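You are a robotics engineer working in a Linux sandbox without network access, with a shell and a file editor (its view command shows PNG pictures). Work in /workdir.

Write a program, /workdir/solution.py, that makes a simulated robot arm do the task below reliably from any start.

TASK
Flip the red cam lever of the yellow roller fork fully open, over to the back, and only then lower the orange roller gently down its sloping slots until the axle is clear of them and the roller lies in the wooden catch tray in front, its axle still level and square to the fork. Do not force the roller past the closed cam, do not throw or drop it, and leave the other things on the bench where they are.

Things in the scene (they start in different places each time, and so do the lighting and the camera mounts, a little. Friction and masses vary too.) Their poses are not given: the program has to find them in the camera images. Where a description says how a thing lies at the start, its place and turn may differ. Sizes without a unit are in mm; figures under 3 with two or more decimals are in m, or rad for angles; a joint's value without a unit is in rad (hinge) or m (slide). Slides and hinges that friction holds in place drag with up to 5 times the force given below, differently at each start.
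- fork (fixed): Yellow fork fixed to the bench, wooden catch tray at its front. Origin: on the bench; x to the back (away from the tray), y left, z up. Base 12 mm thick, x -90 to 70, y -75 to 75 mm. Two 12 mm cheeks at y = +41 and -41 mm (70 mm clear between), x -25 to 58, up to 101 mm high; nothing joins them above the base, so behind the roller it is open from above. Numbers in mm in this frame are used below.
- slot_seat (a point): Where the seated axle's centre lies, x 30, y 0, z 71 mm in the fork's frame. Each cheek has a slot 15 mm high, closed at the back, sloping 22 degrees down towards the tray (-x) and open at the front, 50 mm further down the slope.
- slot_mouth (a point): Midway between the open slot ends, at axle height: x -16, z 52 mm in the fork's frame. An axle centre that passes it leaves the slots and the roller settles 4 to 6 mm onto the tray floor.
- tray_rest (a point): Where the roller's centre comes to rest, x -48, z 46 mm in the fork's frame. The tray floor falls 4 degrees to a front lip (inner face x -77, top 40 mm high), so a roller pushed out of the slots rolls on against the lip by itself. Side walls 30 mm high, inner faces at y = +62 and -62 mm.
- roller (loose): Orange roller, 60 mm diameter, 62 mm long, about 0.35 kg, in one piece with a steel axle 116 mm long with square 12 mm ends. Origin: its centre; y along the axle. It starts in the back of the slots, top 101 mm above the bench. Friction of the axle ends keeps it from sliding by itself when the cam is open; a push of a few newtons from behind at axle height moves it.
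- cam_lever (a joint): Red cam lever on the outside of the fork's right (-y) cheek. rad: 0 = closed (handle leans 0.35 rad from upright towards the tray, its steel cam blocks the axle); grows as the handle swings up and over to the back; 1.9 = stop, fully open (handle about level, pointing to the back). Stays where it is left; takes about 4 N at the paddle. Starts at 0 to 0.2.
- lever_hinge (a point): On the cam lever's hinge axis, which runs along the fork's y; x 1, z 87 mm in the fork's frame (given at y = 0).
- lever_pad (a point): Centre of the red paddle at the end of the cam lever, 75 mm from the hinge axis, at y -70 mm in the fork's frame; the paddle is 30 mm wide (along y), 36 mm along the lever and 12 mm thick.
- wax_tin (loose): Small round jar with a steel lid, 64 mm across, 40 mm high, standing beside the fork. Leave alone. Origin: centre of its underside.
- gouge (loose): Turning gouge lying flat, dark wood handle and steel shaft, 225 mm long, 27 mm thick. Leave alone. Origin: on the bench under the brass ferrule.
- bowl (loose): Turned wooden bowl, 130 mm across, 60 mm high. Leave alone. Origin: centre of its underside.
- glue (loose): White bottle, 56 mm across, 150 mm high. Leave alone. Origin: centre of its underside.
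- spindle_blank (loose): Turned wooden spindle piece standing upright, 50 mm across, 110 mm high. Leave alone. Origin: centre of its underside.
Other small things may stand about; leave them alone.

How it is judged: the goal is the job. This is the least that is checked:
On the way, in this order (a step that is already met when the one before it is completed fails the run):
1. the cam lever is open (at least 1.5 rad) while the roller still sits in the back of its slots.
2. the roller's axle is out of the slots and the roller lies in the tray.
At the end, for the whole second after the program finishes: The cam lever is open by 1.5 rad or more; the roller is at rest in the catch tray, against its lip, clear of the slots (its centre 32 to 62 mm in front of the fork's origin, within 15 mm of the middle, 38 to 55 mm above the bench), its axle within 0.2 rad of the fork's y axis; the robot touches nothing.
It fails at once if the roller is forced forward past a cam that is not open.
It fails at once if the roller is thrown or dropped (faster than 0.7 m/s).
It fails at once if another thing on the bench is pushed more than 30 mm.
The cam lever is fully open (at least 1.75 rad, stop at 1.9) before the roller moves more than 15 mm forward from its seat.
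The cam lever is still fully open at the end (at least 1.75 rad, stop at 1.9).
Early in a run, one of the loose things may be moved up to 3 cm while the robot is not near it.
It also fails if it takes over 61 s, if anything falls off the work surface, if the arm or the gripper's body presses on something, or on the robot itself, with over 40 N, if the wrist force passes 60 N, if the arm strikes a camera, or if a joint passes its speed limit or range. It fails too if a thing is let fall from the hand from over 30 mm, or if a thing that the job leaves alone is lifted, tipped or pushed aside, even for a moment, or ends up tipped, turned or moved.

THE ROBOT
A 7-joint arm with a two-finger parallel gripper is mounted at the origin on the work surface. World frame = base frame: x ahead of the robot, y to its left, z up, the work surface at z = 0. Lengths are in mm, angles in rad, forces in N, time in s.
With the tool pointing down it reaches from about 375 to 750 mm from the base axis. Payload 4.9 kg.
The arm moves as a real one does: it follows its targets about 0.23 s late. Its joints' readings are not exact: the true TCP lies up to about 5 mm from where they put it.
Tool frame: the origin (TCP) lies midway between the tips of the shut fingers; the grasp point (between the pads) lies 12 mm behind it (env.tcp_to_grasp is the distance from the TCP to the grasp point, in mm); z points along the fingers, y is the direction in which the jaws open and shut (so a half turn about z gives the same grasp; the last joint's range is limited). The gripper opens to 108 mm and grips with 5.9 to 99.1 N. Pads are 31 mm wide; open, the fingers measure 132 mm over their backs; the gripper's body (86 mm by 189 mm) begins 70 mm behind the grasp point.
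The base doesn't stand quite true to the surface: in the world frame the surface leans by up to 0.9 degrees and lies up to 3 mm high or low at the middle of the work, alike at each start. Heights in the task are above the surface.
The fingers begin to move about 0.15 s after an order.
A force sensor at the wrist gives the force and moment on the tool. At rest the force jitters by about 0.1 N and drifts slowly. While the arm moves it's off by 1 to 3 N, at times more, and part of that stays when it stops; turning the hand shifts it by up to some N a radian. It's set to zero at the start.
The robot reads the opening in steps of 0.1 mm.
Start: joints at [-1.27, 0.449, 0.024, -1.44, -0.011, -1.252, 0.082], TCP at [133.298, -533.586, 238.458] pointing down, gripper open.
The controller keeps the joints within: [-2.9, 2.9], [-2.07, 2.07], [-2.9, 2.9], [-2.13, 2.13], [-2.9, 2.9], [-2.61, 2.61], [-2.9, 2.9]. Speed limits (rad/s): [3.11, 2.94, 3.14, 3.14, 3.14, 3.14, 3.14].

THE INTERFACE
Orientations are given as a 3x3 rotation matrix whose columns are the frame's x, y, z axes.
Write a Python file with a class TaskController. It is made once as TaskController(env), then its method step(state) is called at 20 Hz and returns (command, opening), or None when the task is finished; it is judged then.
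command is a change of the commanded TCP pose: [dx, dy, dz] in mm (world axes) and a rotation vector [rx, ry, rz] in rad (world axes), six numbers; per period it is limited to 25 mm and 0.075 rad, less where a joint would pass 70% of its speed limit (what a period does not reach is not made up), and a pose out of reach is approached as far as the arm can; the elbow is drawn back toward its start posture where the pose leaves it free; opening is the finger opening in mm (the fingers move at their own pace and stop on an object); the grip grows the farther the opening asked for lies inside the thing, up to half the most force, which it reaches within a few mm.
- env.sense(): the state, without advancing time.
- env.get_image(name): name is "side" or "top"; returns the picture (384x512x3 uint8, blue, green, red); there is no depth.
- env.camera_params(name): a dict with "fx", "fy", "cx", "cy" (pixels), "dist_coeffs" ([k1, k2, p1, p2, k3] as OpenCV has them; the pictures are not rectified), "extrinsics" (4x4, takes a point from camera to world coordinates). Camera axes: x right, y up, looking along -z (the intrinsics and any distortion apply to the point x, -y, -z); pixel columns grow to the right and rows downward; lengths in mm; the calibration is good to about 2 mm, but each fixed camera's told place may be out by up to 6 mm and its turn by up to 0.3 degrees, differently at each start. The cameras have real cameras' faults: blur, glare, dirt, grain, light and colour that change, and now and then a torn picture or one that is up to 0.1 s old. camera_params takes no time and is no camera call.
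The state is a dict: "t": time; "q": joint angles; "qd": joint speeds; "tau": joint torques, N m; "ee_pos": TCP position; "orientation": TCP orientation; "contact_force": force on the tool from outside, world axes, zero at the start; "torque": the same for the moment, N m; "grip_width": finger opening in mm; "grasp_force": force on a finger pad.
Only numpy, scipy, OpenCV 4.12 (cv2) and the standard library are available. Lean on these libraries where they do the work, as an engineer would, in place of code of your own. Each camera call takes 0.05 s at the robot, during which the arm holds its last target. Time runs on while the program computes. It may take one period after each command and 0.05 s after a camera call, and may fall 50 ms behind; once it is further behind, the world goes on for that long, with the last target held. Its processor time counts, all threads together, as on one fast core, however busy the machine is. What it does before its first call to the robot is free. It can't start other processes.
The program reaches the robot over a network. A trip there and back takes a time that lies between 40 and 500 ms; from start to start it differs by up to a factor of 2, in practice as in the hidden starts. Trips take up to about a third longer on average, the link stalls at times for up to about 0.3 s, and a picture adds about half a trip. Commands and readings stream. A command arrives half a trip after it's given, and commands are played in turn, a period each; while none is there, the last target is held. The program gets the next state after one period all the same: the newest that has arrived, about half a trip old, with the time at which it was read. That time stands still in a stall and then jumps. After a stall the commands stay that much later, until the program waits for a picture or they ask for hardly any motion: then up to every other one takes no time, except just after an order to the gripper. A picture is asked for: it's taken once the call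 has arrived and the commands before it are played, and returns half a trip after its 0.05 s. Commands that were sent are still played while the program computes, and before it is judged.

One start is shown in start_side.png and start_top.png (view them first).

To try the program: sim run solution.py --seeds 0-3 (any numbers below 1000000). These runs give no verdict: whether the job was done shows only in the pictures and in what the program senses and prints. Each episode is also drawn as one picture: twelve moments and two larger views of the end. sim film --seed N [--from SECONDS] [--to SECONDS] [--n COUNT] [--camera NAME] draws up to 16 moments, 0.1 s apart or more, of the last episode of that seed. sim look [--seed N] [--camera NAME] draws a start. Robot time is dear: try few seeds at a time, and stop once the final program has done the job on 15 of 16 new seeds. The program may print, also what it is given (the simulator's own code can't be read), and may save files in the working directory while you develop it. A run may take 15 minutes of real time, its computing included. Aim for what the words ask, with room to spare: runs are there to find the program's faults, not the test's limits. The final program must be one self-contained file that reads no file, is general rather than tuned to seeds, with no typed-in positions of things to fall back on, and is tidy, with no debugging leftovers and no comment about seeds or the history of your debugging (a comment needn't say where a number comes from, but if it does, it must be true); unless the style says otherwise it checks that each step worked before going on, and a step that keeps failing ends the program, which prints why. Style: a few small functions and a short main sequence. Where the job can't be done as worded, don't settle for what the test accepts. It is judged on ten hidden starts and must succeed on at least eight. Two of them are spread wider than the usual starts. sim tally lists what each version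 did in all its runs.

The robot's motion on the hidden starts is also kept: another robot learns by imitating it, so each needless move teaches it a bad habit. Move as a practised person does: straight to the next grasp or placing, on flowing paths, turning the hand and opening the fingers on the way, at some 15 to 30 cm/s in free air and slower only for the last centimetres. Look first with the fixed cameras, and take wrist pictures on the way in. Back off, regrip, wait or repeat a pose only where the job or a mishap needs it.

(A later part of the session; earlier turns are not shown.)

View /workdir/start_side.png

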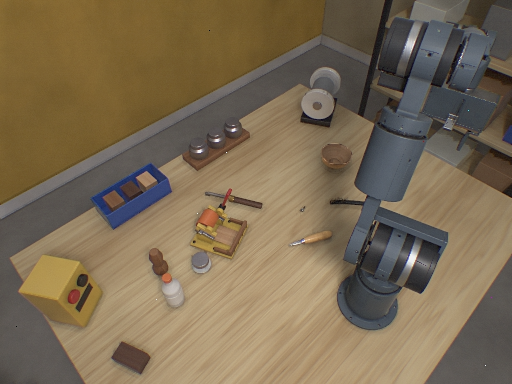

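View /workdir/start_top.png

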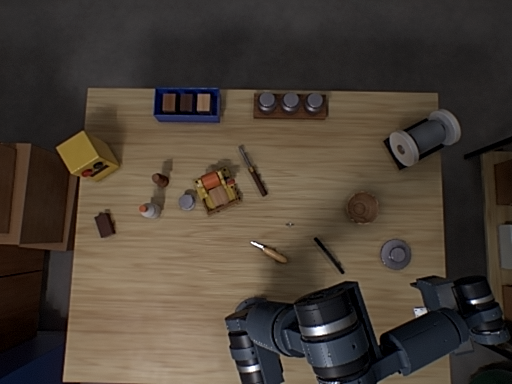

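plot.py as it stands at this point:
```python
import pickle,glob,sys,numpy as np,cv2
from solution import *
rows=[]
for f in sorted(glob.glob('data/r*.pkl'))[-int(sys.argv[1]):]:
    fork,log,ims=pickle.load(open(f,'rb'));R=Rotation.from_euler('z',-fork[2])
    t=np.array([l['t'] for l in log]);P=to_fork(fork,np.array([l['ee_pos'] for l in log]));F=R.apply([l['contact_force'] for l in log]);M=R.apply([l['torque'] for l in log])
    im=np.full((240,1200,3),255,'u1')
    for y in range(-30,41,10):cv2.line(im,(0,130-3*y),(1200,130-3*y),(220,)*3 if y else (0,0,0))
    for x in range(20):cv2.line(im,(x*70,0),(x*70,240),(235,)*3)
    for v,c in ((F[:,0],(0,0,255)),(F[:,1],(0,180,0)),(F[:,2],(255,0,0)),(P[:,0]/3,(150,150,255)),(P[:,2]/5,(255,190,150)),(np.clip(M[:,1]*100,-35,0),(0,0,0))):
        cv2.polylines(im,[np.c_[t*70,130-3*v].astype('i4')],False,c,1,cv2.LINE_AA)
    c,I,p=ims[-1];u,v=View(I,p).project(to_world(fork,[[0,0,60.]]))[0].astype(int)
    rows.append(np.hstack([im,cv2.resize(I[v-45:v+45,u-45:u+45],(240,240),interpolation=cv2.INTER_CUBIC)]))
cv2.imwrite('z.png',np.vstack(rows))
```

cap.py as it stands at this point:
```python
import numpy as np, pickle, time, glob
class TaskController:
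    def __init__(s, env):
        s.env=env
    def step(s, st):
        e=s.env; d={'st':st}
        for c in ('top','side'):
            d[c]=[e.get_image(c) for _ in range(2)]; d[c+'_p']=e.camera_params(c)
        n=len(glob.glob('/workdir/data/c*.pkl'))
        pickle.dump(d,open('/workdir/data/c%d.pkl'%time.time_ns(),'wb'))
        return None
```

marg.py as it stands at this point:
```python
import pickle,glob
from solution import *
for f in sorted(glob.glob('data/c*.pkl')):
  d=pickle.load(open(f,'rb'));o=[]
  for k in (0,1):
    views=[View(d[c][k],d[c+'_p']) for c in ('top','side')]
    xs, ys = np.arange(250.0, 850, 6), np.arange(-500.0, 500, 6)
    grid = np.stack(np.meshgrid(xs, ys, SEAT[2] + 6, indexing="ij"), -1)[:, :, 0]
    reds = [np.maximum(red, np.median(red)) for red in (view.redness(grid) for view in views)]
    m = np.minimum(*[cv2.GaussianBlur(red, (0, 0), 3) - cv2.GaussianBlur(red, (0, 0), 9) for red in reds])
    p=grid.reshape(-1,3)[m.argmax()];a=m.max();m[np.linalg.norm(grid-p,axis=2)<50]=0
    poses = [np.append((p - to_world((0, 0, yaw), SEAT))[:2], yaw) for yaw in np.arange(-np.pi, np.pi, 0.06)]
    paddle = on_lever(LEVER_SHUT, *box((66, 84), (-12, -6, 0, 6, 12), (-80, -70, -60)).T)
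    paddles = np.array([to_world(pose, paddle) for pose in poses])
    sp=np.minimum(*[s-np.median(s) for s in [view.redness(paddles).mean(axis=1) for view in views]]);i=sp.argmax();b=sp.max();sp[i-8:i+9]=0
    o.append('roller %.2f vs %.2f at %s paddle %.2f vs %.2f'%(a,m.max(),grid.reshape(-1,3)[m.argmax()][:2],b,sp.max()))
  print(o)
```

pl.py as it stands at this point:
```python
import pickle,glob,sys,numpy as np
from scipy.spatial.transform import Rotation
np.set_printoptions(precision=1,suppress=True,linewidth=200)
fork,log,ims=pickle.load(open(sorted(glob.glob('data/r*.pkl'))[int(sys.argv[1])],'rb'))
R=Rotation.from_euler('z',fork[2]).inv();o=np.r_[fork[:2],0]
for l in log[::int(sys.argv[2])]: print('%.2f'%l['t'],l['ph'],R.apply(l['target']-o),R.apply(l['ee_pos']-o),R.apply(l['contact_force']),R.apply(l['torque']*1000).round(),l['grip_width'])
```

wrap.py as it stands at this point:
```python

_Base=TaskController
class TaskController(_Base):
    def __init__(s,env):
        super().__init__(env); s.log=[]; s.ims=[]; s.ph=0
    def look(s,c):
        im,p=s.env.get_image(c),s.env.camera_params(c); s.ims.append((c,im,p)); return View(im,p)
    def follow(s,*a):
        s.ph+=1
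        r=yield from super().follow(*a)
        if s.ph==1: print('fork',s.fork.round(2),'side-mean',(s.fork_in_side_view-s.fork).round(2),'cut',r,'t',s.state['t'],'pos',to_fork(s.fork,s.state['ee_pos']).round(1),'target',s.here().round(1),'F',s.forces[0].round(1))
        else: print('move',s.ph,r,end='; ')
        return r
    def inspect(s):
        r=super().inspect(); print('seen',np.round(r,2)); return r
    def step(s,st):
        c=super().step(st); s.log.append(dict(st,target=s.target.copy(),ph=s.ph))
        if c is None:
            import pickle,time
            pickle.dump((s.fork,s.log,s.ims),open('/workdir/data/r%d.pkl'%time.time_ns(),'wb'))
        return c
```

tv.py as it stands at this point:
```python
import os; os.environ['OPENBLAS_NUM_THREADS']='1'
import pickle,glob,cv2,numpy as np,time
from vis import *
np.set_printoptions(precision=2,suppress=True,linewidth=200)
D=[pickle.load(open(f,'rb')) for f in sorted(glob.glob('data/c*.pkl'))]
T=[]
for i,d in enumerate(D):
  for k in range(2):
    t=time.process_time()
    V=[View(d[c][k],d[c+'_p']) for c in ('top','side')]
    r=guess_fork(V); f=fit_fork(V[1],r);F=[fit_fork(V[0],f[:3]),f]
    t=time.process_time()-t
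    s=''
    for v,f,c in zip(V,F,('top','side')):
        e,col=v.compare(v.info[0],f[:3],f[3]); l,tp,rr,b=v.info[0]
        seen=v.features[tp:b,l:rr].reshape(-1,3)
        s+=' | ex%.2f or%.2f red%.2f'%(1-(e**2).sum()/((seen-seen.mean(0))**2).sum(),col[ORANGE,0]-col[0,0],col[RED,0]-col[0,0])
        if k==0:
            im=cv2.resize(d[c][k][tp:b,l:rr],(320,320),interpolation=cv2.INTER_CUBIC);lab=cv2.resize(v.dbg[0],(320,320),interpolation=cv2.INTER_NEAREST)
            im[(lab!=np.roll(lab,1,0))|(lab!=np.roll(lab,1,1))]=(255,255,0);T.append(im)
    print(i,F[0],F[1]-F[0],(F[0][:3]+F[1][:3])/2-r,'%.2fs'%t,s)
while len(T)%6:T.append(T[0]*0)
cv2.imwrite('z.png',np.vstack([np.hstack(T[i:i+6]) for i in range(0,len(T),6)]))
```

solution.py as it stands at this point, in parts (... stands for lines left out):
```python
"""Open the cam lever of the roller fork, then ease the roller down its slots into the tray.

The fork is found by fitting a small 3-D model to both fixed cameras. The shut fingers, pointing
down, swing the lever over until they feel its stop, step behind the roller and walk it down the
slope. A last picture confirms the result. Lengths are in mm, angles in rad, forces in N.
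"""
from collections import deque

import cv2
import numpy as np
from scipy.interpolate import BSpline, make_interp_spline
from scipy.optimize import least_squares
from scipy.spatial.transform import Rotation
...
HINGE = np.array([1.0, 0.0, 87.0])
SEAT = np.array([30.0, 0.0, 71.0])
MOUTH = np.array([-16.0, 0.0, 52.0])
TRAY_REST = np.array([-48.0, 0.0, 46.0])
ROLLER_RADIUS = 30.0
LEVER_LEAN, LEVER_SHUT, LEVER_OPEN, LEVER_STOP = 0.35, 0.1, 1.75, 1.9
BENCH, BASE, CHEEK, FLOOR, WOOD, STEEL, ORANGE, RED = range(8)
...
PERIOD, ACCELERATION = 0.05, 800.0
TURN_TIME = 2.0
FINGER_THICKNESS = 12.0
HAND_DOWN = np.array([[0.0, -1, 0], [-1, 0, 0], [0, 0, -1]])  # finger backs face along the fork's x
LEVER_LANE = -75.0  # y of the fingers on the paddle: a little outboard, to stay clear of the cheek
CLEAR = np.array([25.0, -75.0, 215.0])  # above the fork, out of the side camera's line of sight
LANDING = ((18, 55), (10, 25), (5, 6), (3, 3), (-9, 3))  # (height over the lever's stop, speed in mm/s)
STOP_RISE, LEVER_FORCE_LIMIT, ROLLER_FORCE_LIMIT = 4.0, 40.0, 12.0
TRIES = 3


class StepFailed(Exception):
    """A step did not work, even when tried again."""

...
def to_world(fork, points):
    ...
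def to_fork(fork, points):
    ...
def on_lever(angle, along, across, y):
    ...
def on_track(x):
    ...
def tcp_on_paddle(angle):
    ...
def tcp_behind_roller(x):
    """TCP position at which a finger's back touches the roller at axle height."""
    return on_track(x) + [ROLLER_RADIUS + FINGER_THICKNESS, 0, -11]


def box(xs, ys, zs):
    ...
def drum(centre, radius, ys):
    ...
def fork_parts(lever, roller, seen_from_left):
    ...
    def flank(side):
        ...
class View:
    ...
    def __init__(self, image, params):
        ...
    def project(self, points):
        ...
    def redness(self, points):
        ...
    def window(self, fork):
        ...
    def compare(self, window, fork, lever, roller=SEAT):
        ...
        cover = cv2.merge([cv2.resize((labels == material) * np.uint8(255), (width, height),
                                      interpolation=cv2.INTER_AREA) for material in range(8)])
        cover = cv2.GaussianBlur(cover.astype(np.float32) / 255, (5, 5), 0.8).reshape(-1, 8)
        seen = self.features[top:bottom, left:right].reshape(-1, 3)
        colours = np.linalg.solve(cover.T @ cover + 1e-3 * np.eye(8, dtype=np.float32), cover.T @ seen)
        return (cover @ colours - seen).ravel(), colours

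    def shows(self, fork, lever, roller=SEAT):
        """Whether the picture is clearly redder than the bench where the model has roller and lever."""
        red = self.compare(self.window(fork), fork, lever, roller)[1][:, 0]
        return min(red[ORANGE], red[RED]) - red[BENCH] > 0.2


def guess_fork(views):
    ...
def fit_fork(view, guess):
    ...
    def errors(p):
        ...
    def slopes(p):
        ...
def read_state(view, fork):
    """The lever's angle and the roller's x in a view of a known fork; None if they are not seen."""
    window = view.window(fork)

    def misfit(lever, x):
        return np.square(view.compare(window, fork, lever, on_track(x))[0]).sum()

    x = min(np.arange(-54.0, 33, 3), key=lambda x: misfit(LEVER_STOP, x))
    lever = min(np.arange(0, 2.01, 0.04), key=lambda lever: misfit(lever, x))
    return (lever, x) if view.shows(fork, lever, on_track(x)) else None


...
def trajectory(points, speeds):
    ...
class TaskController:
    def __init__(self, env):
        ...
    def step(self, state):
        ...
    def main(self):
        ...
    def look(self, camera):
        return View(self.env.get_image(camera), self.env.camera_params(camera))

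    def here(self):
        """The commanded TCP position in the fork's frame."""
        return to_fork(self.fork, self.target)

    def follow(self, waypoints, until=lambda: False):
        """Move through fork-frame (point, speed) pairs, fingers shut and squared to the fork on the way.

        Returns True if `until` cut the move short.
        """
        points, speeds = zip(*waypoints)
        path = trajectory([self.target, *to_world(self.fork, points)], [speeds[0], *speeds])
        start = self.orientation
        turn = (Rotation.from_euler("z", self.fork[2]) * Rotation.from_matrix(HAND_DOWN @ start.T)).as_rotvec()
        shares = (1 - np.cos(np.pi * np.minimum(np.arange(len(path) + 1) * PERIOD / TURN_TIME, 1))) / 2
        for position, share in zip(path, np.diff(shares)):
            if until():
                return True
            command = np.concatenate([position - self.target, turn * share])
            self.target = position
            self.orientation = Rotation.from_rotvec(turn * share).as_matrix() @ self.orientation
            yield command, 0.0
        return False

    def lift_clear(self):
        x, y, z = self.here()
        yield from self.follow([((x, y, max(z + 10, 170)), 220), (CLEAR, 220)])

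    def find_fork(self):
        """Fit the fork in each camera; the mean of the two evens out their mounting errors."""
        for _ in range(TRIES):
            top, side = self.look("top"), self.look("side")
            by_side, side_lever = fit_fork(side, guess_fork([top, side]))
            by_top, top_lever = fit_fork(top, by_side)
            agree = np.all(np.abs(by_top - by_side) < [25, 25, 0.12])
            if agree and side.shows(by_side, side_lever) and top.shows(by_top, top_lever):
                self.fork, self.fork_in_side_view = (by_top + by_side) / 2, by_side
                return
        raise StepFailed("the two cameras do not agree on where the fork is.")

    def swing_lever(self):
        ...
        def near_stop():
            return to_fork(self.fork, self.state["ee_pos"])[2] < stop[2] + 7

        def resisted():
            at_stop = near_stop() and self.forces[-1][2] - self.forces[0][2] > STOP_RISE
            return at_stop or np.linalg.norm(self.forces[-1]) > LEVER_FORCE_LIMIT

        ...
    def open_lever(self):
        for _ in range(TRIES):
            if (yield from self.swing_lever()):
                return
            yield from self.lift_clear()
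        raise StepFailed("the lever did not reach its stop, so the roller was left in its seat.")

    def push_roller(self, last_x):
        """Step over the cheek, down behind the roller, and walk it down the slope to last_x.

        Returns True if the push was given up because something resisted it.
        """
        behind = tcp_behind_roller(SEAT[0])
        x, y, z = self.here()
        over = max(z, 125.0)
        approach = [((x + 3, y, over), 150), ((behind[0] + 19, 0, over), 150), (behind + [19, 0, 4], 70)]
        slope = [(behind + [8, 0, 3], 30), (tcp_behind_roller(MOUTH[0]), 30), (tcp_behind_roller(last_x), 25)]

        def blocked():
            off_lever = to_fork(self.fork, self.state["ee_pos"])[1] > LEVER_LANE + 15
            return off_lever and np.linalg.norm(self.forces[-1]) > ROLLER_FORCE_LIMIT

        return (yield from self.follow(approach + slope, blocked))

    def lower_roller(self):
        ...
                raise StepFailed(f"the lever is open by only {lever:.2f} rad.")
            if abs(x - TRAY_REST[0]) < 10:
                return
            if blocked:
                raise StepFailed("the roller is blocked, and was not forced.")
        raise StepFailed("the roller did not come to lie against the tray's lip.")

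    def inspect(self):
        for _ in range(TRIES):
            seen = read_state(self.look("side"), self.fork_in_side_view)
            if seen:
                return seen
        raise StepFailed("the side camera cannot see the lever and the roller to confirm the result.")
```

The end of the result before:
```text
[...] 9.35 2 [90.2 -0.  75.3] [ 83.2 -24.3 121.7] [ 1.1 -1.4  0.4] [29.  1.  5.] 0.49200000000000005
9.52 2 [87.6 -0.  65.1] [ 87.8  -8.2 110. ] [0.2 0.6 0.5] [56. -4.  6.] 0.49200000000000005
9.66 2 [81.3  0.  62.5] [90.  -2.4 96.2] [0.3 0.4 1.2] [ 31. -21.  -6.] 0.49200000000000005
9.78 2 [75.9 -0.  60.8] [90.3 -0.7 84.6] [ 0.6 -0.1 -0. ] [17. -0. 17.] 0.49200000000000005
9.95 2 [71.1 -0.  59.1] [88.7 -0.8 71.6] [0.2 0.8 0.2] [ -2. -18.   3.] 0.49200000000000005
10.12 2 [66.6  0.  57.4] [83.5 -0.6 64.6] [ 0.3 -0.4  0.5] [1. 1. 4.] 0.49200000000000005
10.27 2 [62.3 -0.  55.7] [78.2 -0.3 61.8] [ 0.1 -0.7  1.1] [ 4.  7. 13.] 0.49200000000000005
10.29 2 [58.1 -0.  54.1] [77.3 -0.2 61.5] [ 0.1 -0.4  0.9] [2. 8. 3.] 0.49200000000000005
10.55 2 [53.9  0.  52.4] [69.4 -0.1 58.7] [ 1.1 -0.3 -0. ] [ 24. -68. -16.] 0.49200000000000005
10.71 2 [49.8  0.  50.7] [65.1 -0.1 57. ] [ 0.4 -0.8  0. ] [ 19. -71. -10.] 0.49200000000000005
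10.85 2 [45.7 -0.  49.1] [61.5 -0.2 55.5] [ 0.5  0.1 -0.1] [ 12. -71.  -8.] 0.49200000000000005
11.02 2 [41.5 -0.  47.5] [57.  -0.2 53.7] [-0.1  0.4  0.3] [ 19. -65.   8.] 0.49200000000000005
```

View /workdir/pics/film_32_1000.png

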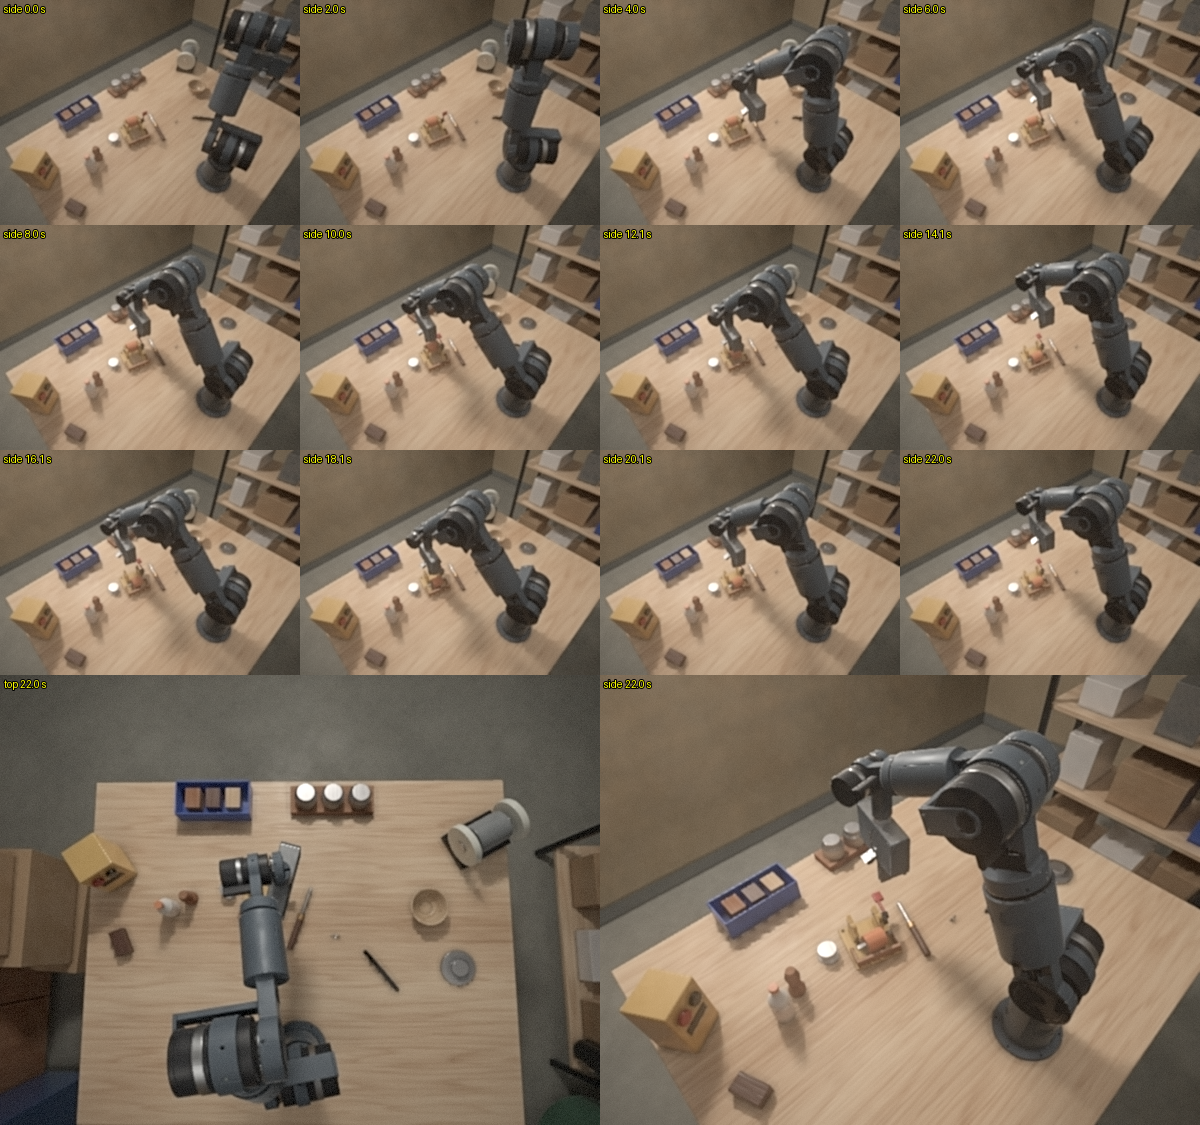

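```bash
cd /workdir; cat > ov.py <<'E'
import pickle,glob,sys
from solution import *
fork,log,ims=pickle.load(open(sorted(glob.glob('data/r*.pkl'))[-1],'rb'))
V=[View(i,p) for c,i,p in ims]
fs,l=fit_fork(V[1],guess_fork(V[:2]));print(fs,l,fit_fork(V[0],fs))
T=[];U=[]
for (c,I,p),v in zip(ims,V):
    u,w=v.project(to_world(fs,[[0,0,60.]]))[0].astype(int)
    im=cv2.resize(I[w-45:w+45,u-45:u+45],None,fx=5,fy=5,interpolation=cv2.INTER_CUBIC);T.append(im.copy())
    for m,cs in fork_parts(1.9 if len(T)>2 else l,TRAY_REST if len(T)>2 else SEAT,True):
        if m in (ORANGE,RED,BASE,WOOD): cv2.polylines(im,[cv2.convexHull(((v.project(to_world(fs,cs))-[u-45,w-45]+.5)*5).astype('i4'))],True,(255,255,0))
    U.append(im)
    if len(T)>2: print([(x,round(float(np.square(v.compare(v.window(fs),fs,1.9,on_track(x))[0]).sum()))) for x in range(-54,-20,3)])
cv2.imwrite('z.png',np.vstack([np.hstack(T),np.hstack(U)]))
E
python3 ov.py; python3 pl.py -1 3 | sed -n 70,130p
```

View /workdir/z.png

```text
[ 5.01092632e+02  1.23650428e+02 -2.88905348e-01] 0.17515946403525456 (array([ 5.09579561e+02,  1.27439637e+02, -2.13335592e-01]), np.float64(0.08545009533145534))
[(-54, 185), (-51, 183), (-48, 181), (-45, 179), (-42, 172), (-39, 169), (-36, 166), (-33, 166), (-30, 168), (-27, 172), (-24, 178), (-21, 182)]
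[(-54, 176), (-51, 175), (-48, 173), (-45, 171), (-42, 166), (-39, 166), (-36, 168), (-33, 172), (-30, 176), (-27, 180), (-24, 184), (-21, 187)]
11.02 2 [41.5 -0.  47.5] [57.  -0.2 53.7] [-0.1  0.4  0.3] [ 19. -65.   8.] 0.49200000000000005
11.15 2 [37.4 -0.  46. ] [53.3 -0.2 52.2] [ 0.1 -0.4 -0.2] [ 15. -72.  -7.] 0.49200000000000005
11.31 2 [33.3 -0.  44.5] [48.9 -0.2 50.5] [ 0.4  0.9 -0.2] [  4. -65. -10.] 0.49200000000000005
11.45 2 [29.2  0.  43.1] [45.  -0.2 49. ] [-0.   0.5 -0.7] [  0. -73.   1.] 0.49200000000000005
11.57 2 [25.2 -0.  41.9] [41.6 -0.2 47.7] [-0.2  0.2 -0.2] [ -1. -74.   0.] 0.49200000000000005
11.76 2 [21.2 -0.  40.7] [36.5 -0.2 45.8] [ 0.6 -0.4 -0.8] [ -1. -74.  14.] 0.49200000000000005
11.92 2 [17.3 -0.  39.6] [32.2 -0.2 44.3] [ 0.4 -0.3  0.3] [  5. -66.   6.] 0.49200000000000005
12.05 2 [13.5 -0.  38.7] [28.6 -0.2 43.1] [ 0.8 -0.3 -0.1] [ -1. -74.  -5.] 0.49200000000000005
12.20 2 [10. -0. 38.] [24.5 -0.2 41.8] [-0.1 -1.1 -0.1] [-0. 13.  0.] 0.49200000000000005
12.36 3 [10.  -0.1 48.3] [20.3 -0.2 40.6] [ 0.  -0.   0.2] [3. 8. 5.] 0.49200000000000005
12.51 3 [10.3 -1.7 75.4] [16.5 -0.2 39.6] [ 0.1 -0.5  0.1] [-5.  8.  3.] 0.49200000000000005
12.67 3 [ 11.2  -6.2 106.9] [12.7 -0.2 38.8] [1.6 0.3 1.4] [   8. -285.   15.] 0.49200000000000005
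12.82 3 [ 12.9 -14.6 137.4] [10.4 -0.4 42.4] [ 0.3 -0.7 -1.6] [  6. -16.   3.] 0.49200000000000005
12.96 3 [ 15.5 -27.6 166.2] [ 9.6 -1.2 57.5] [ 0.7  0.7 -1.1] [-15.   9.  -2.] 0.49200000000000005
13.10 3 [ 19.2 -46.2 191.6] [10.6 -2.5 82.9] [-0.5  1.  -0. ] [20. 13. -6.] 0.49200000000000005
13.26 3 [ 23.3 -66.4 209.4] [ 12.   -8.  114.4] [ 1.  -1.   0.8] [28. 20.  6.] 0.49200000000000005
13.39 3 [ 25. -75. 215.] [ 13.8 -16.2 140.9] [ 0.   1.3 -0.2] [20. 14. -1.] 0.49200000000000005
14.07 4 [ 33.4 -67.5 215. ] [ 24.6 -73.4 213.4] [-0.1 -0.2  0.3] [-16.   8.   6.] 0.49200000000000005
14.22 4 [ 48.2 -50.8 215. ] [ 24.8 -74.3 214.3] [-0.2 -0.2 -0.1] [-9. 20. -6.] 0.49200000000000005
14.38 4 [ 62.6 -33.8 214.8] [ 28.1 -72.6 216.1] [-0.6  0.  -0.6] [-60.  69.  -2.] 0.49200000000000005
14.52 4 [ 75.9 -18.  207.9] [ 37.1 -64.1 216.2] [-1.  -1.4  0.2] [-34.  19.  15.] 0.49200000000000005
14.67 4 [ 84.7  -7.5 192. ] [ 50.1 -49.4 215.3] [ 0.8 -0.8  0. ] [-13.  18.   1.] 0.49200000000000005
14.82 4 [ 88.9  -2.5 173.5] [ 63.3 -33.8 213.5] [0.7 0.3 0.1] [ 3. 15.  8.] 0.49200000000000005
14.97 4 [ 90.6  -0.5 155.4] [ 74.8 -20.  205.8] [ 0.2 -0.2 -0.5] [ 3. -3.  0.] 0.49200000000000005
15.12 4 [ 91.    0.  138.5] [ 83.2  -9.6 190.1] [-0.1 -0.  -1. ] [ 34. -19.   2.] 0.49200000000000005
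15.26 4 [ 90.9  -0.  122.9] [ 87.9  -4.3 175.2] [0.2 0.5 0.4] [ 25. -19.  -1.] 0.49200000000000005
15.42 4 [ 90.7  -0.  108.5] [ 90.2  -1.5 156.8] [-0.9  0.7 -0.5] [ -1.   2. -17.] 0.49200000000000005
15.57 4 [90.3  0.  95.4] [ 90.8  -0.2 140.5] [-1.4 -0.5 -0.7] [2. 5. 1.] 0.49200000000000005
15.72 4 [89.7 -0.  83.5] [ 90.9   0.2 124.3] [-0.4  1.2 -0.3] [5. 4. 1.] 0.49200000000000005
15.88 4 [88.7  0.  73. ] [ 90.8  -0.1 109.1] [ 0.6 -0.3  0.8] [-12.  10.  -6.] 0.49200000000000005
16.01 4 [86.5  0.  64.3] [90.5 -0.1 98. ] [-0.  -0.9 -0.2] [-0.  4.  6.] 0.49200000000000005
16.15 4 [80.3  0.  62.3] [89.9 -0.1 86.6] [-0.2 -0.5 -0.3] [-12.   3.   2.] 0.49200000000000005
16.32 4 [75.  -0.  60.5] [88.6 -0.2 74.2] [-0.6  0.9 -1.2] [-6. -6. -7.] 0.49200000000000005
16.48 4 [70.3  0.  58.8] [85.5 -0.6 66.5] [ 0.4 -0.5 -0.9] [-12.  -7.   1.] 0.49200000000000005
16.62 4 [65.8  0.  57.1] [80.5 -0.5 62.6] [ 0.2 -0.1 -0.1] [-4. 11. -8.] 0.49200000000000005
16.76 4 [61.5 -0.  55.4] [75.9 -0.2 60.9] [-0.  -0.8 -0.1] [ 4. 17. -5.] 0.49200000000000005
16.76 4 [57.3  0.  53.8] [75.9 -0.2 60.9] [-0.  -0.8 -0.1] [ 4. 17. -5.] 0.49200000000000005
17.07 4 [53.2  0.  52.1] [66.8 -0.1 57.7] [-0.6 -0.7 -0.4] [-13.  18.  10.] 0.49200000000000005
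17.23 4 [49.1 -0.  50.4] [63.8 -0.1 56.4] [-0.4  0.1 -0.6] [-11.   4. -10.] 0.49200000000000005
17.37 4 [44.9 -0.  48.8] [60.5 -0.2 55. ] [ 0.6  0.2 -0.2] [12. 11. 13.] 0.49200000000000005
17.53 4 [40.8 -0.  47.3] [56.  -0.2 53.3] [-0.1  0.4 -0.3] [-9. 16. -7.] 0.49200000000000005
17.67 4 [36.6 -0.  45.8] [52.3 -0.1 51.9] [ 0.3 -0.  -0.1] [-9.  8.  7.] 0.49200000000000005
17.83 4 [32.5  0.  44.4] [47.7 -0.1 50. ] [ 0.1 -0.3  0.6] [12. 11. -5.] 0.49200000000000005
17.98 4 [28.4  0.  43.1] [43.6 -0.2 48.5] [-0.6 -0.2 -0.1] [-6.  2. -5.] 0.49200000000000005
18.11 4 [24.3  0.  41.8] [40.1 -0.1 47.2] [ 0.7 -0.3  0.3] [  3.  15. -17.] 0.49200000000000005
18.26 4 [20.3 -0.  40.7] [36.  -0.1 45.7] [ 0.1 -0.3  0.3] [14. 16.  1.] 0.49200000000000005
18.40 4 [16.3  0.  39.6] [32.1 -0.1 44.4] [ 0.2  0.4 -0.2] [ -3.   5. -13.] 0.49200000000000005
18.58 4 [12.4 -0.  38.7] [27.1 -0.2 42.8] [-0.9  0.4  0. ] [-15.  -1.  19.] 0.49200000000000005
18.72 4 [ 8.6 -0.  37.8] [23.5 -0.2 41.7] [ 0.4 -0.4 -0.4] [-7. 13.  1.] 0.49200000000000005
18.88 4 [ 4.9  0.  37. ] [19.2 -0.2 40.6] [ 0.1 -1.   0.3] [ 1. 13. -7.] 0.49200000000000005
19.03 5 [ 4.  -0.  41.8] [15.1 -0.2 39.5] [-0.2  0.2 -0.4] [ 5. 12.  9.] 0.49200000000000005
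19.18 5 [ 4.2 -0.8 64.2] [11.2 -0.2 38.5] [-0.   0.6  0.1] [-20.   5.   3.] 0.49200000000000005
19.32 5 [ 5.2 -4.4 95.9] [ 8.  -0.1 37.9] [ 0.9 -0.3  0.6] [  -1. -203.   18.] 0.49200000000000005
19.47 5 [  7.2 -11.3 127.1] [ 5.2 -0.1 38.8] [-0.1  0.1 -0.3] [ 14. -15.   4.] 0.49200000000000005
19.63 5 [ 10.4 -22.7 156.7] [ 3.4 -1.2 51.7] [-0.  -0.1 -2.1] [-17.  10.   2.] 0.49200000000000005
19.77 5 [ 15.  -39.4 183.6] [ 4.3 -1.8 75.8] [-2.4  0.3 -0.1] [15.  8.  4.] 0.49200000000000005
19.93 5 [ 21.  -60.6 205. ] [  5.8  -5.8 105.5] [-0.5  0.8  0.4] [10.  3. 15.] 0.49200000000000005
20.07 5 [ 24.7 -73.8 214.3] [  8.2 -13.5 134. ] [-0.2  0.8  2.9] [25. 18. -7.] 0.49200000000000005
```

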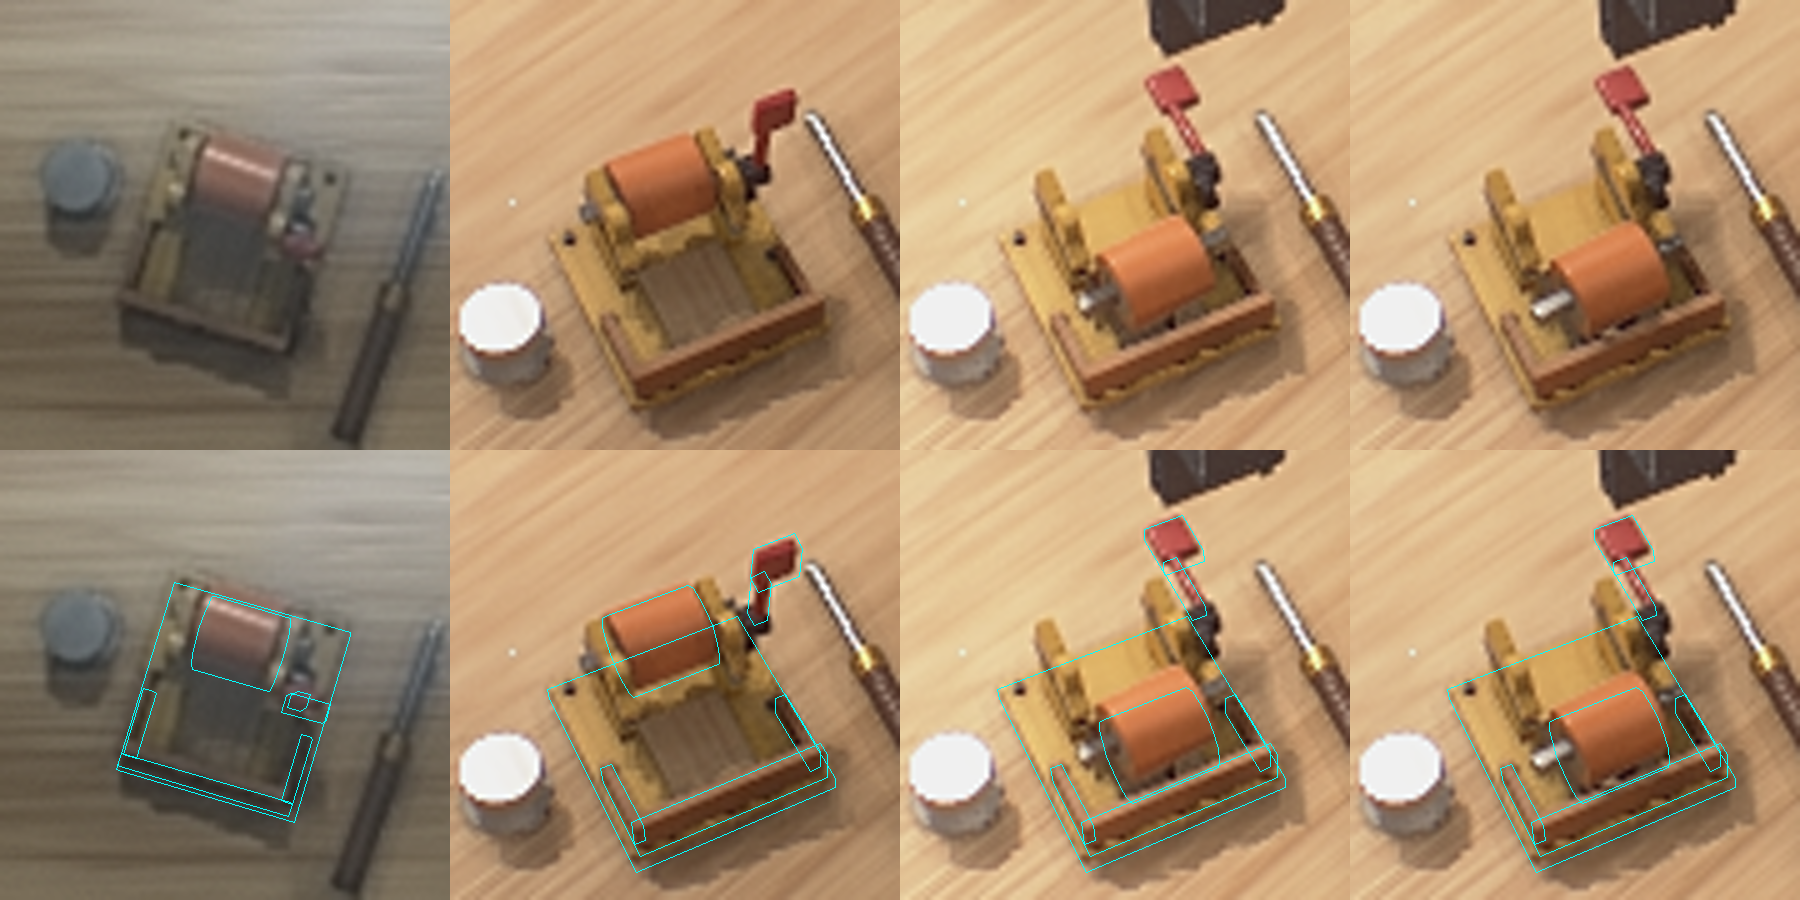

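```bash
cd /workdir; python3 - <<'E'
s=open('solution.py').read()
def rep(a,b):
    global s
    assert s.count(a)==1,a
    s=s.replace(a,b)
i=s.index('    def push_roller');j=s.index('    def inspect')
s=s[:i]+'''    def push_roller(self):
        """Step over the cheek and walk the roller down the slope until it is felt against the lip.

        Returns True if something resisted the push.
        """
        behind = tcp_behind_roller(SEAT[0])
        x, y, z = self.here()
        over = max(z, 125.0)
        approach = [((x + 3, y, over), 150), ((behind[0] + 19, 0, over), 150), (behind + [19, 0, 4], 70)]
        slope = [(behind + [8, 0, 3], 30), (tcp_behind_roller(MOUTH[0]), 30)]
        tray = [(tcp_behind_roller(TRAY_REST[0] + gap), speed) for gap, speed in LIP_APPROACH]
        in_tray = tcp_behind_roller((MOUTH[0] + TRAY_REST[0]) / 2)[0]

        def resisted():
            x, y, z = self.measured()
            at_lip = x < in_tray and z < SEAT[2] and self.force_rise()[0] > LIP_RISE
            return at_lip or (y > LEVER_LANE / 2 and np.linalg.norm(self.forces[-1]) > ROLLER_FORCE_LIMIT)

        return (yield from self.follow(approach + slope + tray, resisted))

    def lower_roller(self):
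        for _ in range(TRIES):
            resisted = yield from self.push_roller()
            # Ease off before rising, or the finger would drag the roller up with it.
            yield from self.lift_clear([(self.here() + [13, 0, 0], 60), (self.here() + [15, 0, 20], 150)])
            lever, x = self.inspect()
            if lever < LEVER_OPEN:
                raise StepFailed(f"the lever is open by only {lever:.2f} rad.")
            if abs(x - TRAY_REST[0]) < 10:
                return
            if resisted and x > MOUTH[0]:
                raise StepFailed("the roller is blocked in its slots.")
        raise StepFailed("the roller did not come to lie against the tray's lip.")

'''+s[j:]
rep('''    def lift_clear(self):
        x, y, z = self.here()
        yield from self.follow([((x, y, max(z + 10, 170)), 220), (CLEAR, 220)])''','''    def lift_clear(self, lead_in=()):
        x, y, z = lead_in[-1][0] if lead_in else self.here()
        yield from self.follow([*lead_in, ((x, y, max(z + 10, 170)), 220), (CLEAR, 220)])''')
rep('''    def follow(self''','''    def measured(self):
        return to_fork(self.fork, self.state["ee_pos"])

    def force_rise(self):
        """How the wrist force has changed over the last few periods, along the fork's axes."""
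        return Rotation.from_euler("z", -self.fork[2]).apply(self.forces[-1] - self.forces[0])

    def follow(self''')
rep('return to_fork(self.fork, self.state["ee_pos"])[2] < stop[2] + 7','return self.measured()[2] < stop[2] + 7')
rep('self.forces[-1][2] - self.forces[0][2] > STOP_RISE','self.force_rise()[2] > STOP_RISE')
rep('STOP_RISE, LEVER_FORCE_LIMIT, ROLLER_FORCE_LIMIT = 4.0, 40.0, 12.0','''LIP_APPROACH = ((20, 30), (11, 12), (8, 7), (-14, 7))  # (roller's way left to the lip, speed in mm/s)
STOP_RISE, LIP_RISE = 4.0, 3.0  # sudden rises in force that mark the lever's stop and the lip
LEVER_FORCE_LIMIT, ROLLER_FORCE_LIMIT = 40.0, 12.0''')
rep('FINGER_THICKNESS, 0, -11]','FINGER_THICKNESS, 0, -9]')
rep('[25, 25, 0.12]','[25, 25, 0.2]')
rep('''walk it down the
slope. A last picture confirms the result. Lengths''','''walk it down the
slope to the tray's lip. A last picture confirms the result. Lengths''')
rep(" Lengths are in mm, angles in rad, forces in N.","\nLengths are in mm, angles in rad, forces in N.")
open('solution.py','w').write(s)
s=open('wrap.py').read()
s=s.replace("else: print('move',s.ph,r,end='; ')","else: print('move',s.ph,r,s.measured().round(1),end='; ')")
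open('wrap.py','w').write(s)
E
cat solution.py wrap.py > t2.py; sim run t2.py --seeds 1000,2,8; python3 plot.py 3
```

View /workdir/z.png

```text
seed 1000: ran (17.34 s, 0.25 s of it while the program computed)
  peaks (forces smoothed over 0.04 s; joint_speed as a share of its limit): {'wrist_N': 15.8, 'joint_speed': 0.34}
  printed:
    fork [ 5.0534e+02  1.2555e+02 -2.5000e-01] side-mean [-4.24 -1.89 -0.04] cut True t 8.3 pos [ 62.9 -75.2  94.1] target [ 62.9 -75.   92.4] F [ 1.7 -0.1  4.2]
    move 2 True [-2.3 -0.3 38.6]; move 3 False [ 11.7 -14.7 159.3]; seen [  1.8 -45. ]
    Done: the lever is fully open and the roller lies in the tray.
seed 2: ran (18.66 s, 0.19 s of it while the program computed)
  peaks (forces smoothed over 0.04 s; joint_speed as a share of its limit): {'wrist_N': 26.19, 'joint_speed': 0.35}
  printed:
    fork [ 5.9059e+02 -1.5600e+01 -3.9000e-01] side-mean [ 0.75  2.59 -0.01] cut True t 7.95 pos [ 61.9 -76.6  95.9] target [ 62.9 -75.   92.6] F [-8.7  3.2 11.4]
    move 2 True [-15.3  -0.1  37.6]; move 3 False [  1.9 -14.2 157.5]; seen [  1.88 -48.  ]
    Done: the lever is fully open and the roller lies in the tray.
seed 8: ran (18.7 s, 0.2 s of it while the program computed)
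  peaks (forces smoothed over 0.04 s; joint_speed as a share of its limit): {'wrist_N': 31.02, 'joint_speed': 0.21}
  printed:
    fork [4.6476e+02 7.4900e+01 2.9000e-01] side-mean [-2.49 -3.53  0.01] cut True t 9.025 pos [ 65.9 -76.5  93.9] target [ 62.9 -75.   89.6] F [ 4.9 -0.2 13.6]
    move 2 True [-5.4 -0.2 38.3]; move 3 False [  7.4  -7.  143.5]; seen [  1.88 -48.  ]
    Done: the lever is fully open and the roller lies in the tray.
seed 2 drawn, picture: /workdir/pics/film_36_2.png
seed 8 drawn, picture: /workdir/pics/film_36_8.png
seed 1000 drawn, picture: /workdir/pics/film_36_1000.png
3 run
```

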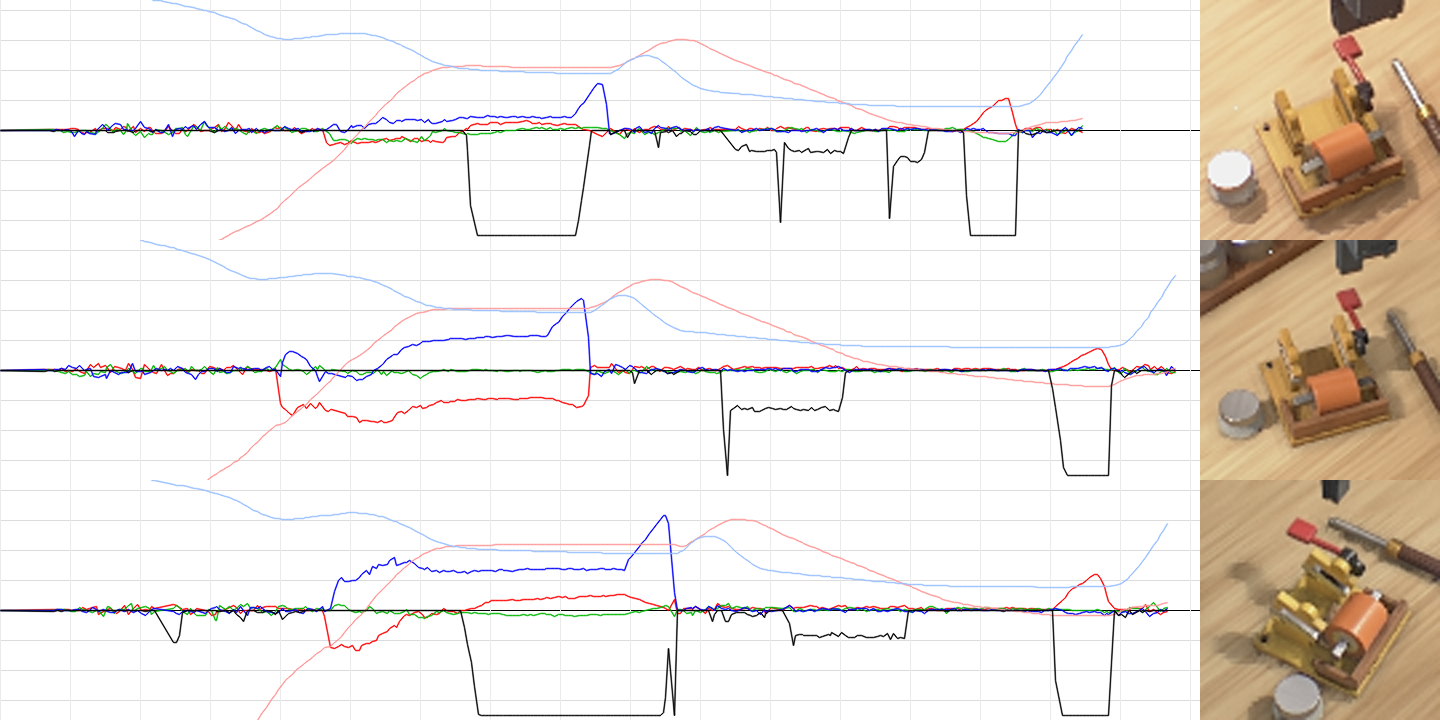

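```bash
cd /workdir; sed -i 's/((20, 30), (11, 12), (8, 7), (-14, 7))/((18, 30), (10, 14), (7, 10), (-16, 10))/' solution.py; sim run solution.py --seeds 2000-2007 | grep -v -e printed -e drawn
```

```text
seed 2000: ran (17.65 s, 0.43 s of it while the program computed)
  peaks (forces smoothed over 0.04 s; joint_speed as a share of its limit): {'wrist_N': 23.92, 'joint_speed': 0.25}
    Done: the lever is fully open and the roller lies in the tray.
seed 2001: ran (17.82 s, 0.41 s of it while the program computed)
  peaks (forces smoothed over 0.04 s; joint_speed as a share of its limit): {'wrist_N': 19.05, 'joint_speed': 0.19}
    Done: the lever is fully open and the roller lies in the tray.
seed 2002: ran (3.53 s, 0.47 s of it while the program computed)
  peaks (forces smoothed over 0.04 s; joint_speed as a share of its limit): {'wrist_N': 0.03, 'joint_speed': 0.0}
    Stopped: the two cameras do not agree on where the fork is.
seed 2003: ran (19.07 s, 0.29 s of it while the program computed)
  peaks (forces smoothed over 0.04 s; joint_speed as a share of its limit): {'wrist_N': 16.64, 'joint_speed': 0.19}
    Done: the lever is fully open and the roller lies in the tray.
seed 2004: ran (16.74 s, 0.13 s of it while the program computed)
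  peaks (forces smoothed over 0.04 s; joint_speed as a share of its limit): {'wrist_N': 27.53, 'joint_speed': 0.2}
    Done: the lever is fully open and the roller lies in the tray.
seed 2005: ran (17.27 s, 0.17 s of it while the program computed)
  peaks (forces smoothed over 0.04 s; joint_speed as a share of its limit): {'wrist_N': 27.6, 'joint_speed': 0.17}
    Done: the lever is fully open and the roller lies in the tray.
seed 2006: ran (17.67 s, 0.19 s of it while the program computed)
  peaks (forces smoothed over 0.04 s; joint_speed as a share of its limit): {'wrist_N': 18.96, 'joint_speed': 0.3}
    Done: the lever is fully open and the roller lies in the tray.
seed 2007: ran (16.83 s, 0.23 s of it while the program computed)
  peaks (forces smoothed over 0.04 s; joint_speed as a share of its limit): {'wrist_N': 23.58, 'joint_speed': 0.23}
    Done: the lever is fully open and the roller lies in the tray.
8 run
```

```bash
cd /workdir; sim run cap.py --seeds 2002 | head -1; cat > one.py <<'E'
import pickle,glob
from solution import *
d=pickle.load(open(sorted(glob.glob('data/c*.pkl'))[-1],'rb'))
for k in (0,1):
    V=[View(d[c][k],d[c+'_p']) for c in ('top','side')]
    g=guess_fork(V);s,sl=fit_fork(V[1],g);t,tl=fit_fork(V[0],s);print(g,s,sl,t,tl)
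    for v,f,l in ((V[0],t,tl),(V[1],s,sl)): c=v.compare(v.window(f),f,l)[1][:,0];print(c-c[0])
cv2.imwrite('z.png',cv2.resize(np.hstack([d['top'][0],d['side'][0]]),None,fx=1.9,fy=1.9,interpolation=cv2.INTER_CUBIC))
E
python3 one.py; python3 marg.py | tail -1
```

View /workdir/z.png

```text
seed 2002: ran (2.48 s)
[ 5.28157819e+02  2.43171971e+02 -3.81592654e-01] [ 5.23379646e+02  2.29527690e+02 -3.36478250e-01] 0.1215036070802589 [ 5.24990774e+02  2.38456725e+02 -3.09447186e-01] 0.09363542120952956
[ 0.         -0.01562478  0.02996986  0.00071251  0.01658344 -0.1937704
  0.30250704  0.09464364]
[0.         0.16630644 0.1687546  0.09356093 0.43473083 0.10116133
 0.7111223  0.7099819 ]
[ 5.28157819e+02  2.43171971e+02 -3.81592654e-01] [ 5.23545786e+02  2.29335150e+02 -3.39733065e-01] 0.12731371933768326 [ 5.24320285e+02  2.38743960e+02 -3.15410184e-01] 0.10615500715792138
[ 0.         -0.01372132  0.03067312  0.00185096  0.01852097 -0.19664815
  0.302418    0.11068924]
[0.         0.17069891 0.1686089  0.09256974 0.4270791  0.09956381
 0.70814395 0.71258557]
['roller 0.19 vs 0.04 at [ 502. -488.] paddle 0.09 vs 0.06', 'roller 0.19 vs 0.04 at [ 508. -482.] paddle 0.10 vs 0.07']
```

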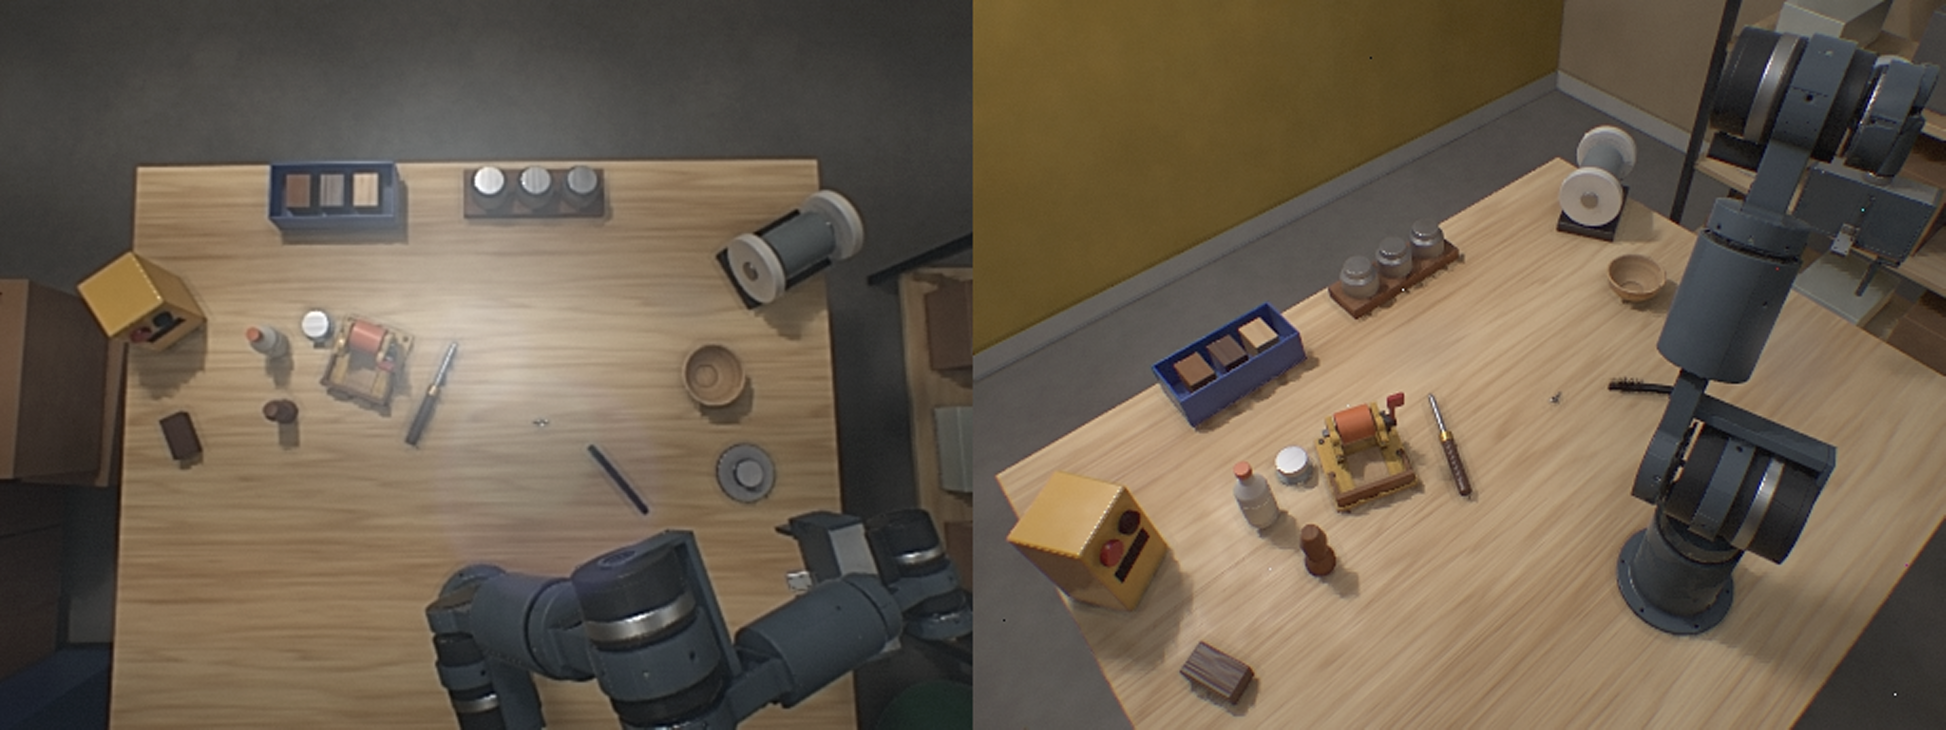

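```bash
cd /workdir; python3 - <<'E'
s=open('solution.py').read()
def rep(a,b):
    global s
    assert s.count(a)==1,a
    s=s.replace(a,b)
rep('''    def shows(self, fork, lever, roller=SEAT):
        """Whether the picture is clearly redder than the bench where the model has roller and lever."""''','''    def contrast(self, fork, lever, roller=SEAT):
        """How much redder than the bench the picture is where the model has roller and lever."""''')
rep('red[BENCH] > 0.2','red[BENCH]')
rep('view.shows(fork, lever, on_track(x))','view.contrast(fork, lever, on_track(x)) > 0.1')
rep('''            if agree and side.shows(by_side, side_lever) and top.shows(by_top, top_lever):''','''            # Glare can wash the colour out of one picture, so the two are judged together.
            if agree and side.contrast(by_side, side_lever) + top.contrast(by_top, top_lever) > 0.3:''')
open('solution.py','w').write(s)
E
cat > stress.py <<'E'
import os; os.environ['OPENBLAS_NUM_THREADS']='1'
import pickle,glob,sys,importlib
S=importlib.import_module(sys.argv[1]); np=S.np; cv2=S.cv2
from multiprocessing import Pool
class Env:
    def __init__(s,d,mode,rng): s.d,s.mode,s.rng=d,mode,rng
    def camera_params(s,c): return s.d[c+'_p']
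    def get_image(s,c):
        I=s.d[c][s.rng.integers(2)].astype('f4')
        if c in s.mode:
            m=I[150:250,180:300].mean(); 
            if 'veil' in s.mode: I=(((I/255)**2.2+s.mode[-1]*(m/255)**2.2)/(1+s.mode[-1]*.7))**(1/2.2)*255
            if 'blur' in s.mode: I=cv2.GaussianBlur(I,(0,0),1.3)
            if 'over' in s.mode: I=I*235/m
            I=I+s.rng.normal(0,3,I.shape)
        return np.clip(I,0,255).astype('u1')
M=[(),('top','veil',.6),('side','veil',.6),('top','side','veil',.4),('top','veil',1.5),('side','veil',1.5),('top','side','blur'),('top','over'),('side','over')]
def one(f):
    d=pickle.load(open(f,'rb'));out=[]
    for m in M:
        c=S.TaskController(Env(d,m,np.random.default_rng(0)))
        try: c.find_fork()
        except S.StepFailed: out.append('   FAIL   ');continue
        if m==(): ref=c.fork
        P=[[76,-70,0],[60,0,0]]
        out.append('%4.1f/%4.2f '%(np.linalg.norm(S.to_world(c.fork,P)-S.to_world(ref,P),axis=1).max(),abs(c.fork[2]-ref[2])))
    return ' '.join(out)
print(M);print('\n'.join(Pool(4).map(one,sorted(glob.glob('data/c*.pkl')))))
E
python3 stress.py solution
```

```text
[(), ('top', 'veil', 0.6), ('side', 'veil', 0.6), ('top', 'side', 'veil', 0.4), ('top', 'veil', 1.5), ('side', 'veil', 1.5), ('top', 'side', 'blur'), ('top', 'over'), ('side', 'over')]
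 0.0/0.00   1.4/0.00   1.2/0.01   1.5/0.01   2.3/0.01   1.2/0.01   1.8/0.02   1.4/0.01     FAIL   
 0.0/0.00   1.1/0.01   0.3/0.00   1.1/0.01   0.8/0.01   0.6/0.00   0.5/0.00   0.4/0.00  284.8/0.73 
 0.0/0.00   0.7/0.01   0.6/0.01   0.9/0.01   1.4/0.01   1.0/0.00   0.9/0.01   0.3/0.00   0.9/0.00 
 0.0/0.00   1.3/0.00   1.5/0.00   2.7/0.01   1.2/0.00  92.3/1.12   0.5/0.00   0.9/0.01  136.7/1.42 
 0.0/0.00   3.9/0.01  117.8/1.65   5.3/0.01  119.1/1.61  113.2/1.64   0.5/0.00   2.3/0.02   9.0/0.07 
 0.0/0.00   1.0/0.00  122.1/1.49   2.3/0.00   2.0/0.01  119.9/1.49   0.5/0.00   0.8/0.00   1.2/0.00 
 0.0/0.00   4.3/0.01   0.8/0.00   2.9/0.00   4.8/0.01  139.7/1.81   1.0/0.01   3.6/0.02  585.8/1.53 
 0.0/0.00   4.5/0.01   1.6/0.00   5.1/0.00   5.1/0.01   2.5/0.01   2.1/0.02   1.3/0.00   3.2/0.02 
 0.0/0.00   1.4/0.01   0.8/0.00   1.4/0.00   1.8/0.01     FAIL     1.6/0.01   1.8/0.00     FAIL   
 0.0/0.00   2.9/0.02  127.2/1.72   2.4/0.02   3.2/0.02  125.8/1.73   0.6/0.01   0.2/0.00   1.0/0.00 
 0.0/0.00   3.5/0.01   0.5/0.00   2.6/0.01   3.0/0.01   0.9/0.01   0.6/0.00   1.4/0.00   1.1/0.01 
 0.0/0.00   0.1/0.00   1.0/0.00   1.6/0.01   0.3/0.01     FAIL     0.5/0.00   1.3/0.01   1.1/0.00 
 0.0/0.00   3.3/0.02  114.3/1.34   3.8/0.02   4.3/0.02     FAIL     0.8/0.00   0.4/0.00   2.2/0.01 
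 0.0/0.00   1.6/0.00   3.5/0.01   3.6/0.01   2.3/0.01   5.4/0.03   1.6/0.01   1.0/0.00   2.1/0.02 
 0.0/0.00   2.0/0.01   3.6/0.01     FAIL       FAIL       FAIL     1.5/0.01   1.1/0.00   2.6/0.01
```

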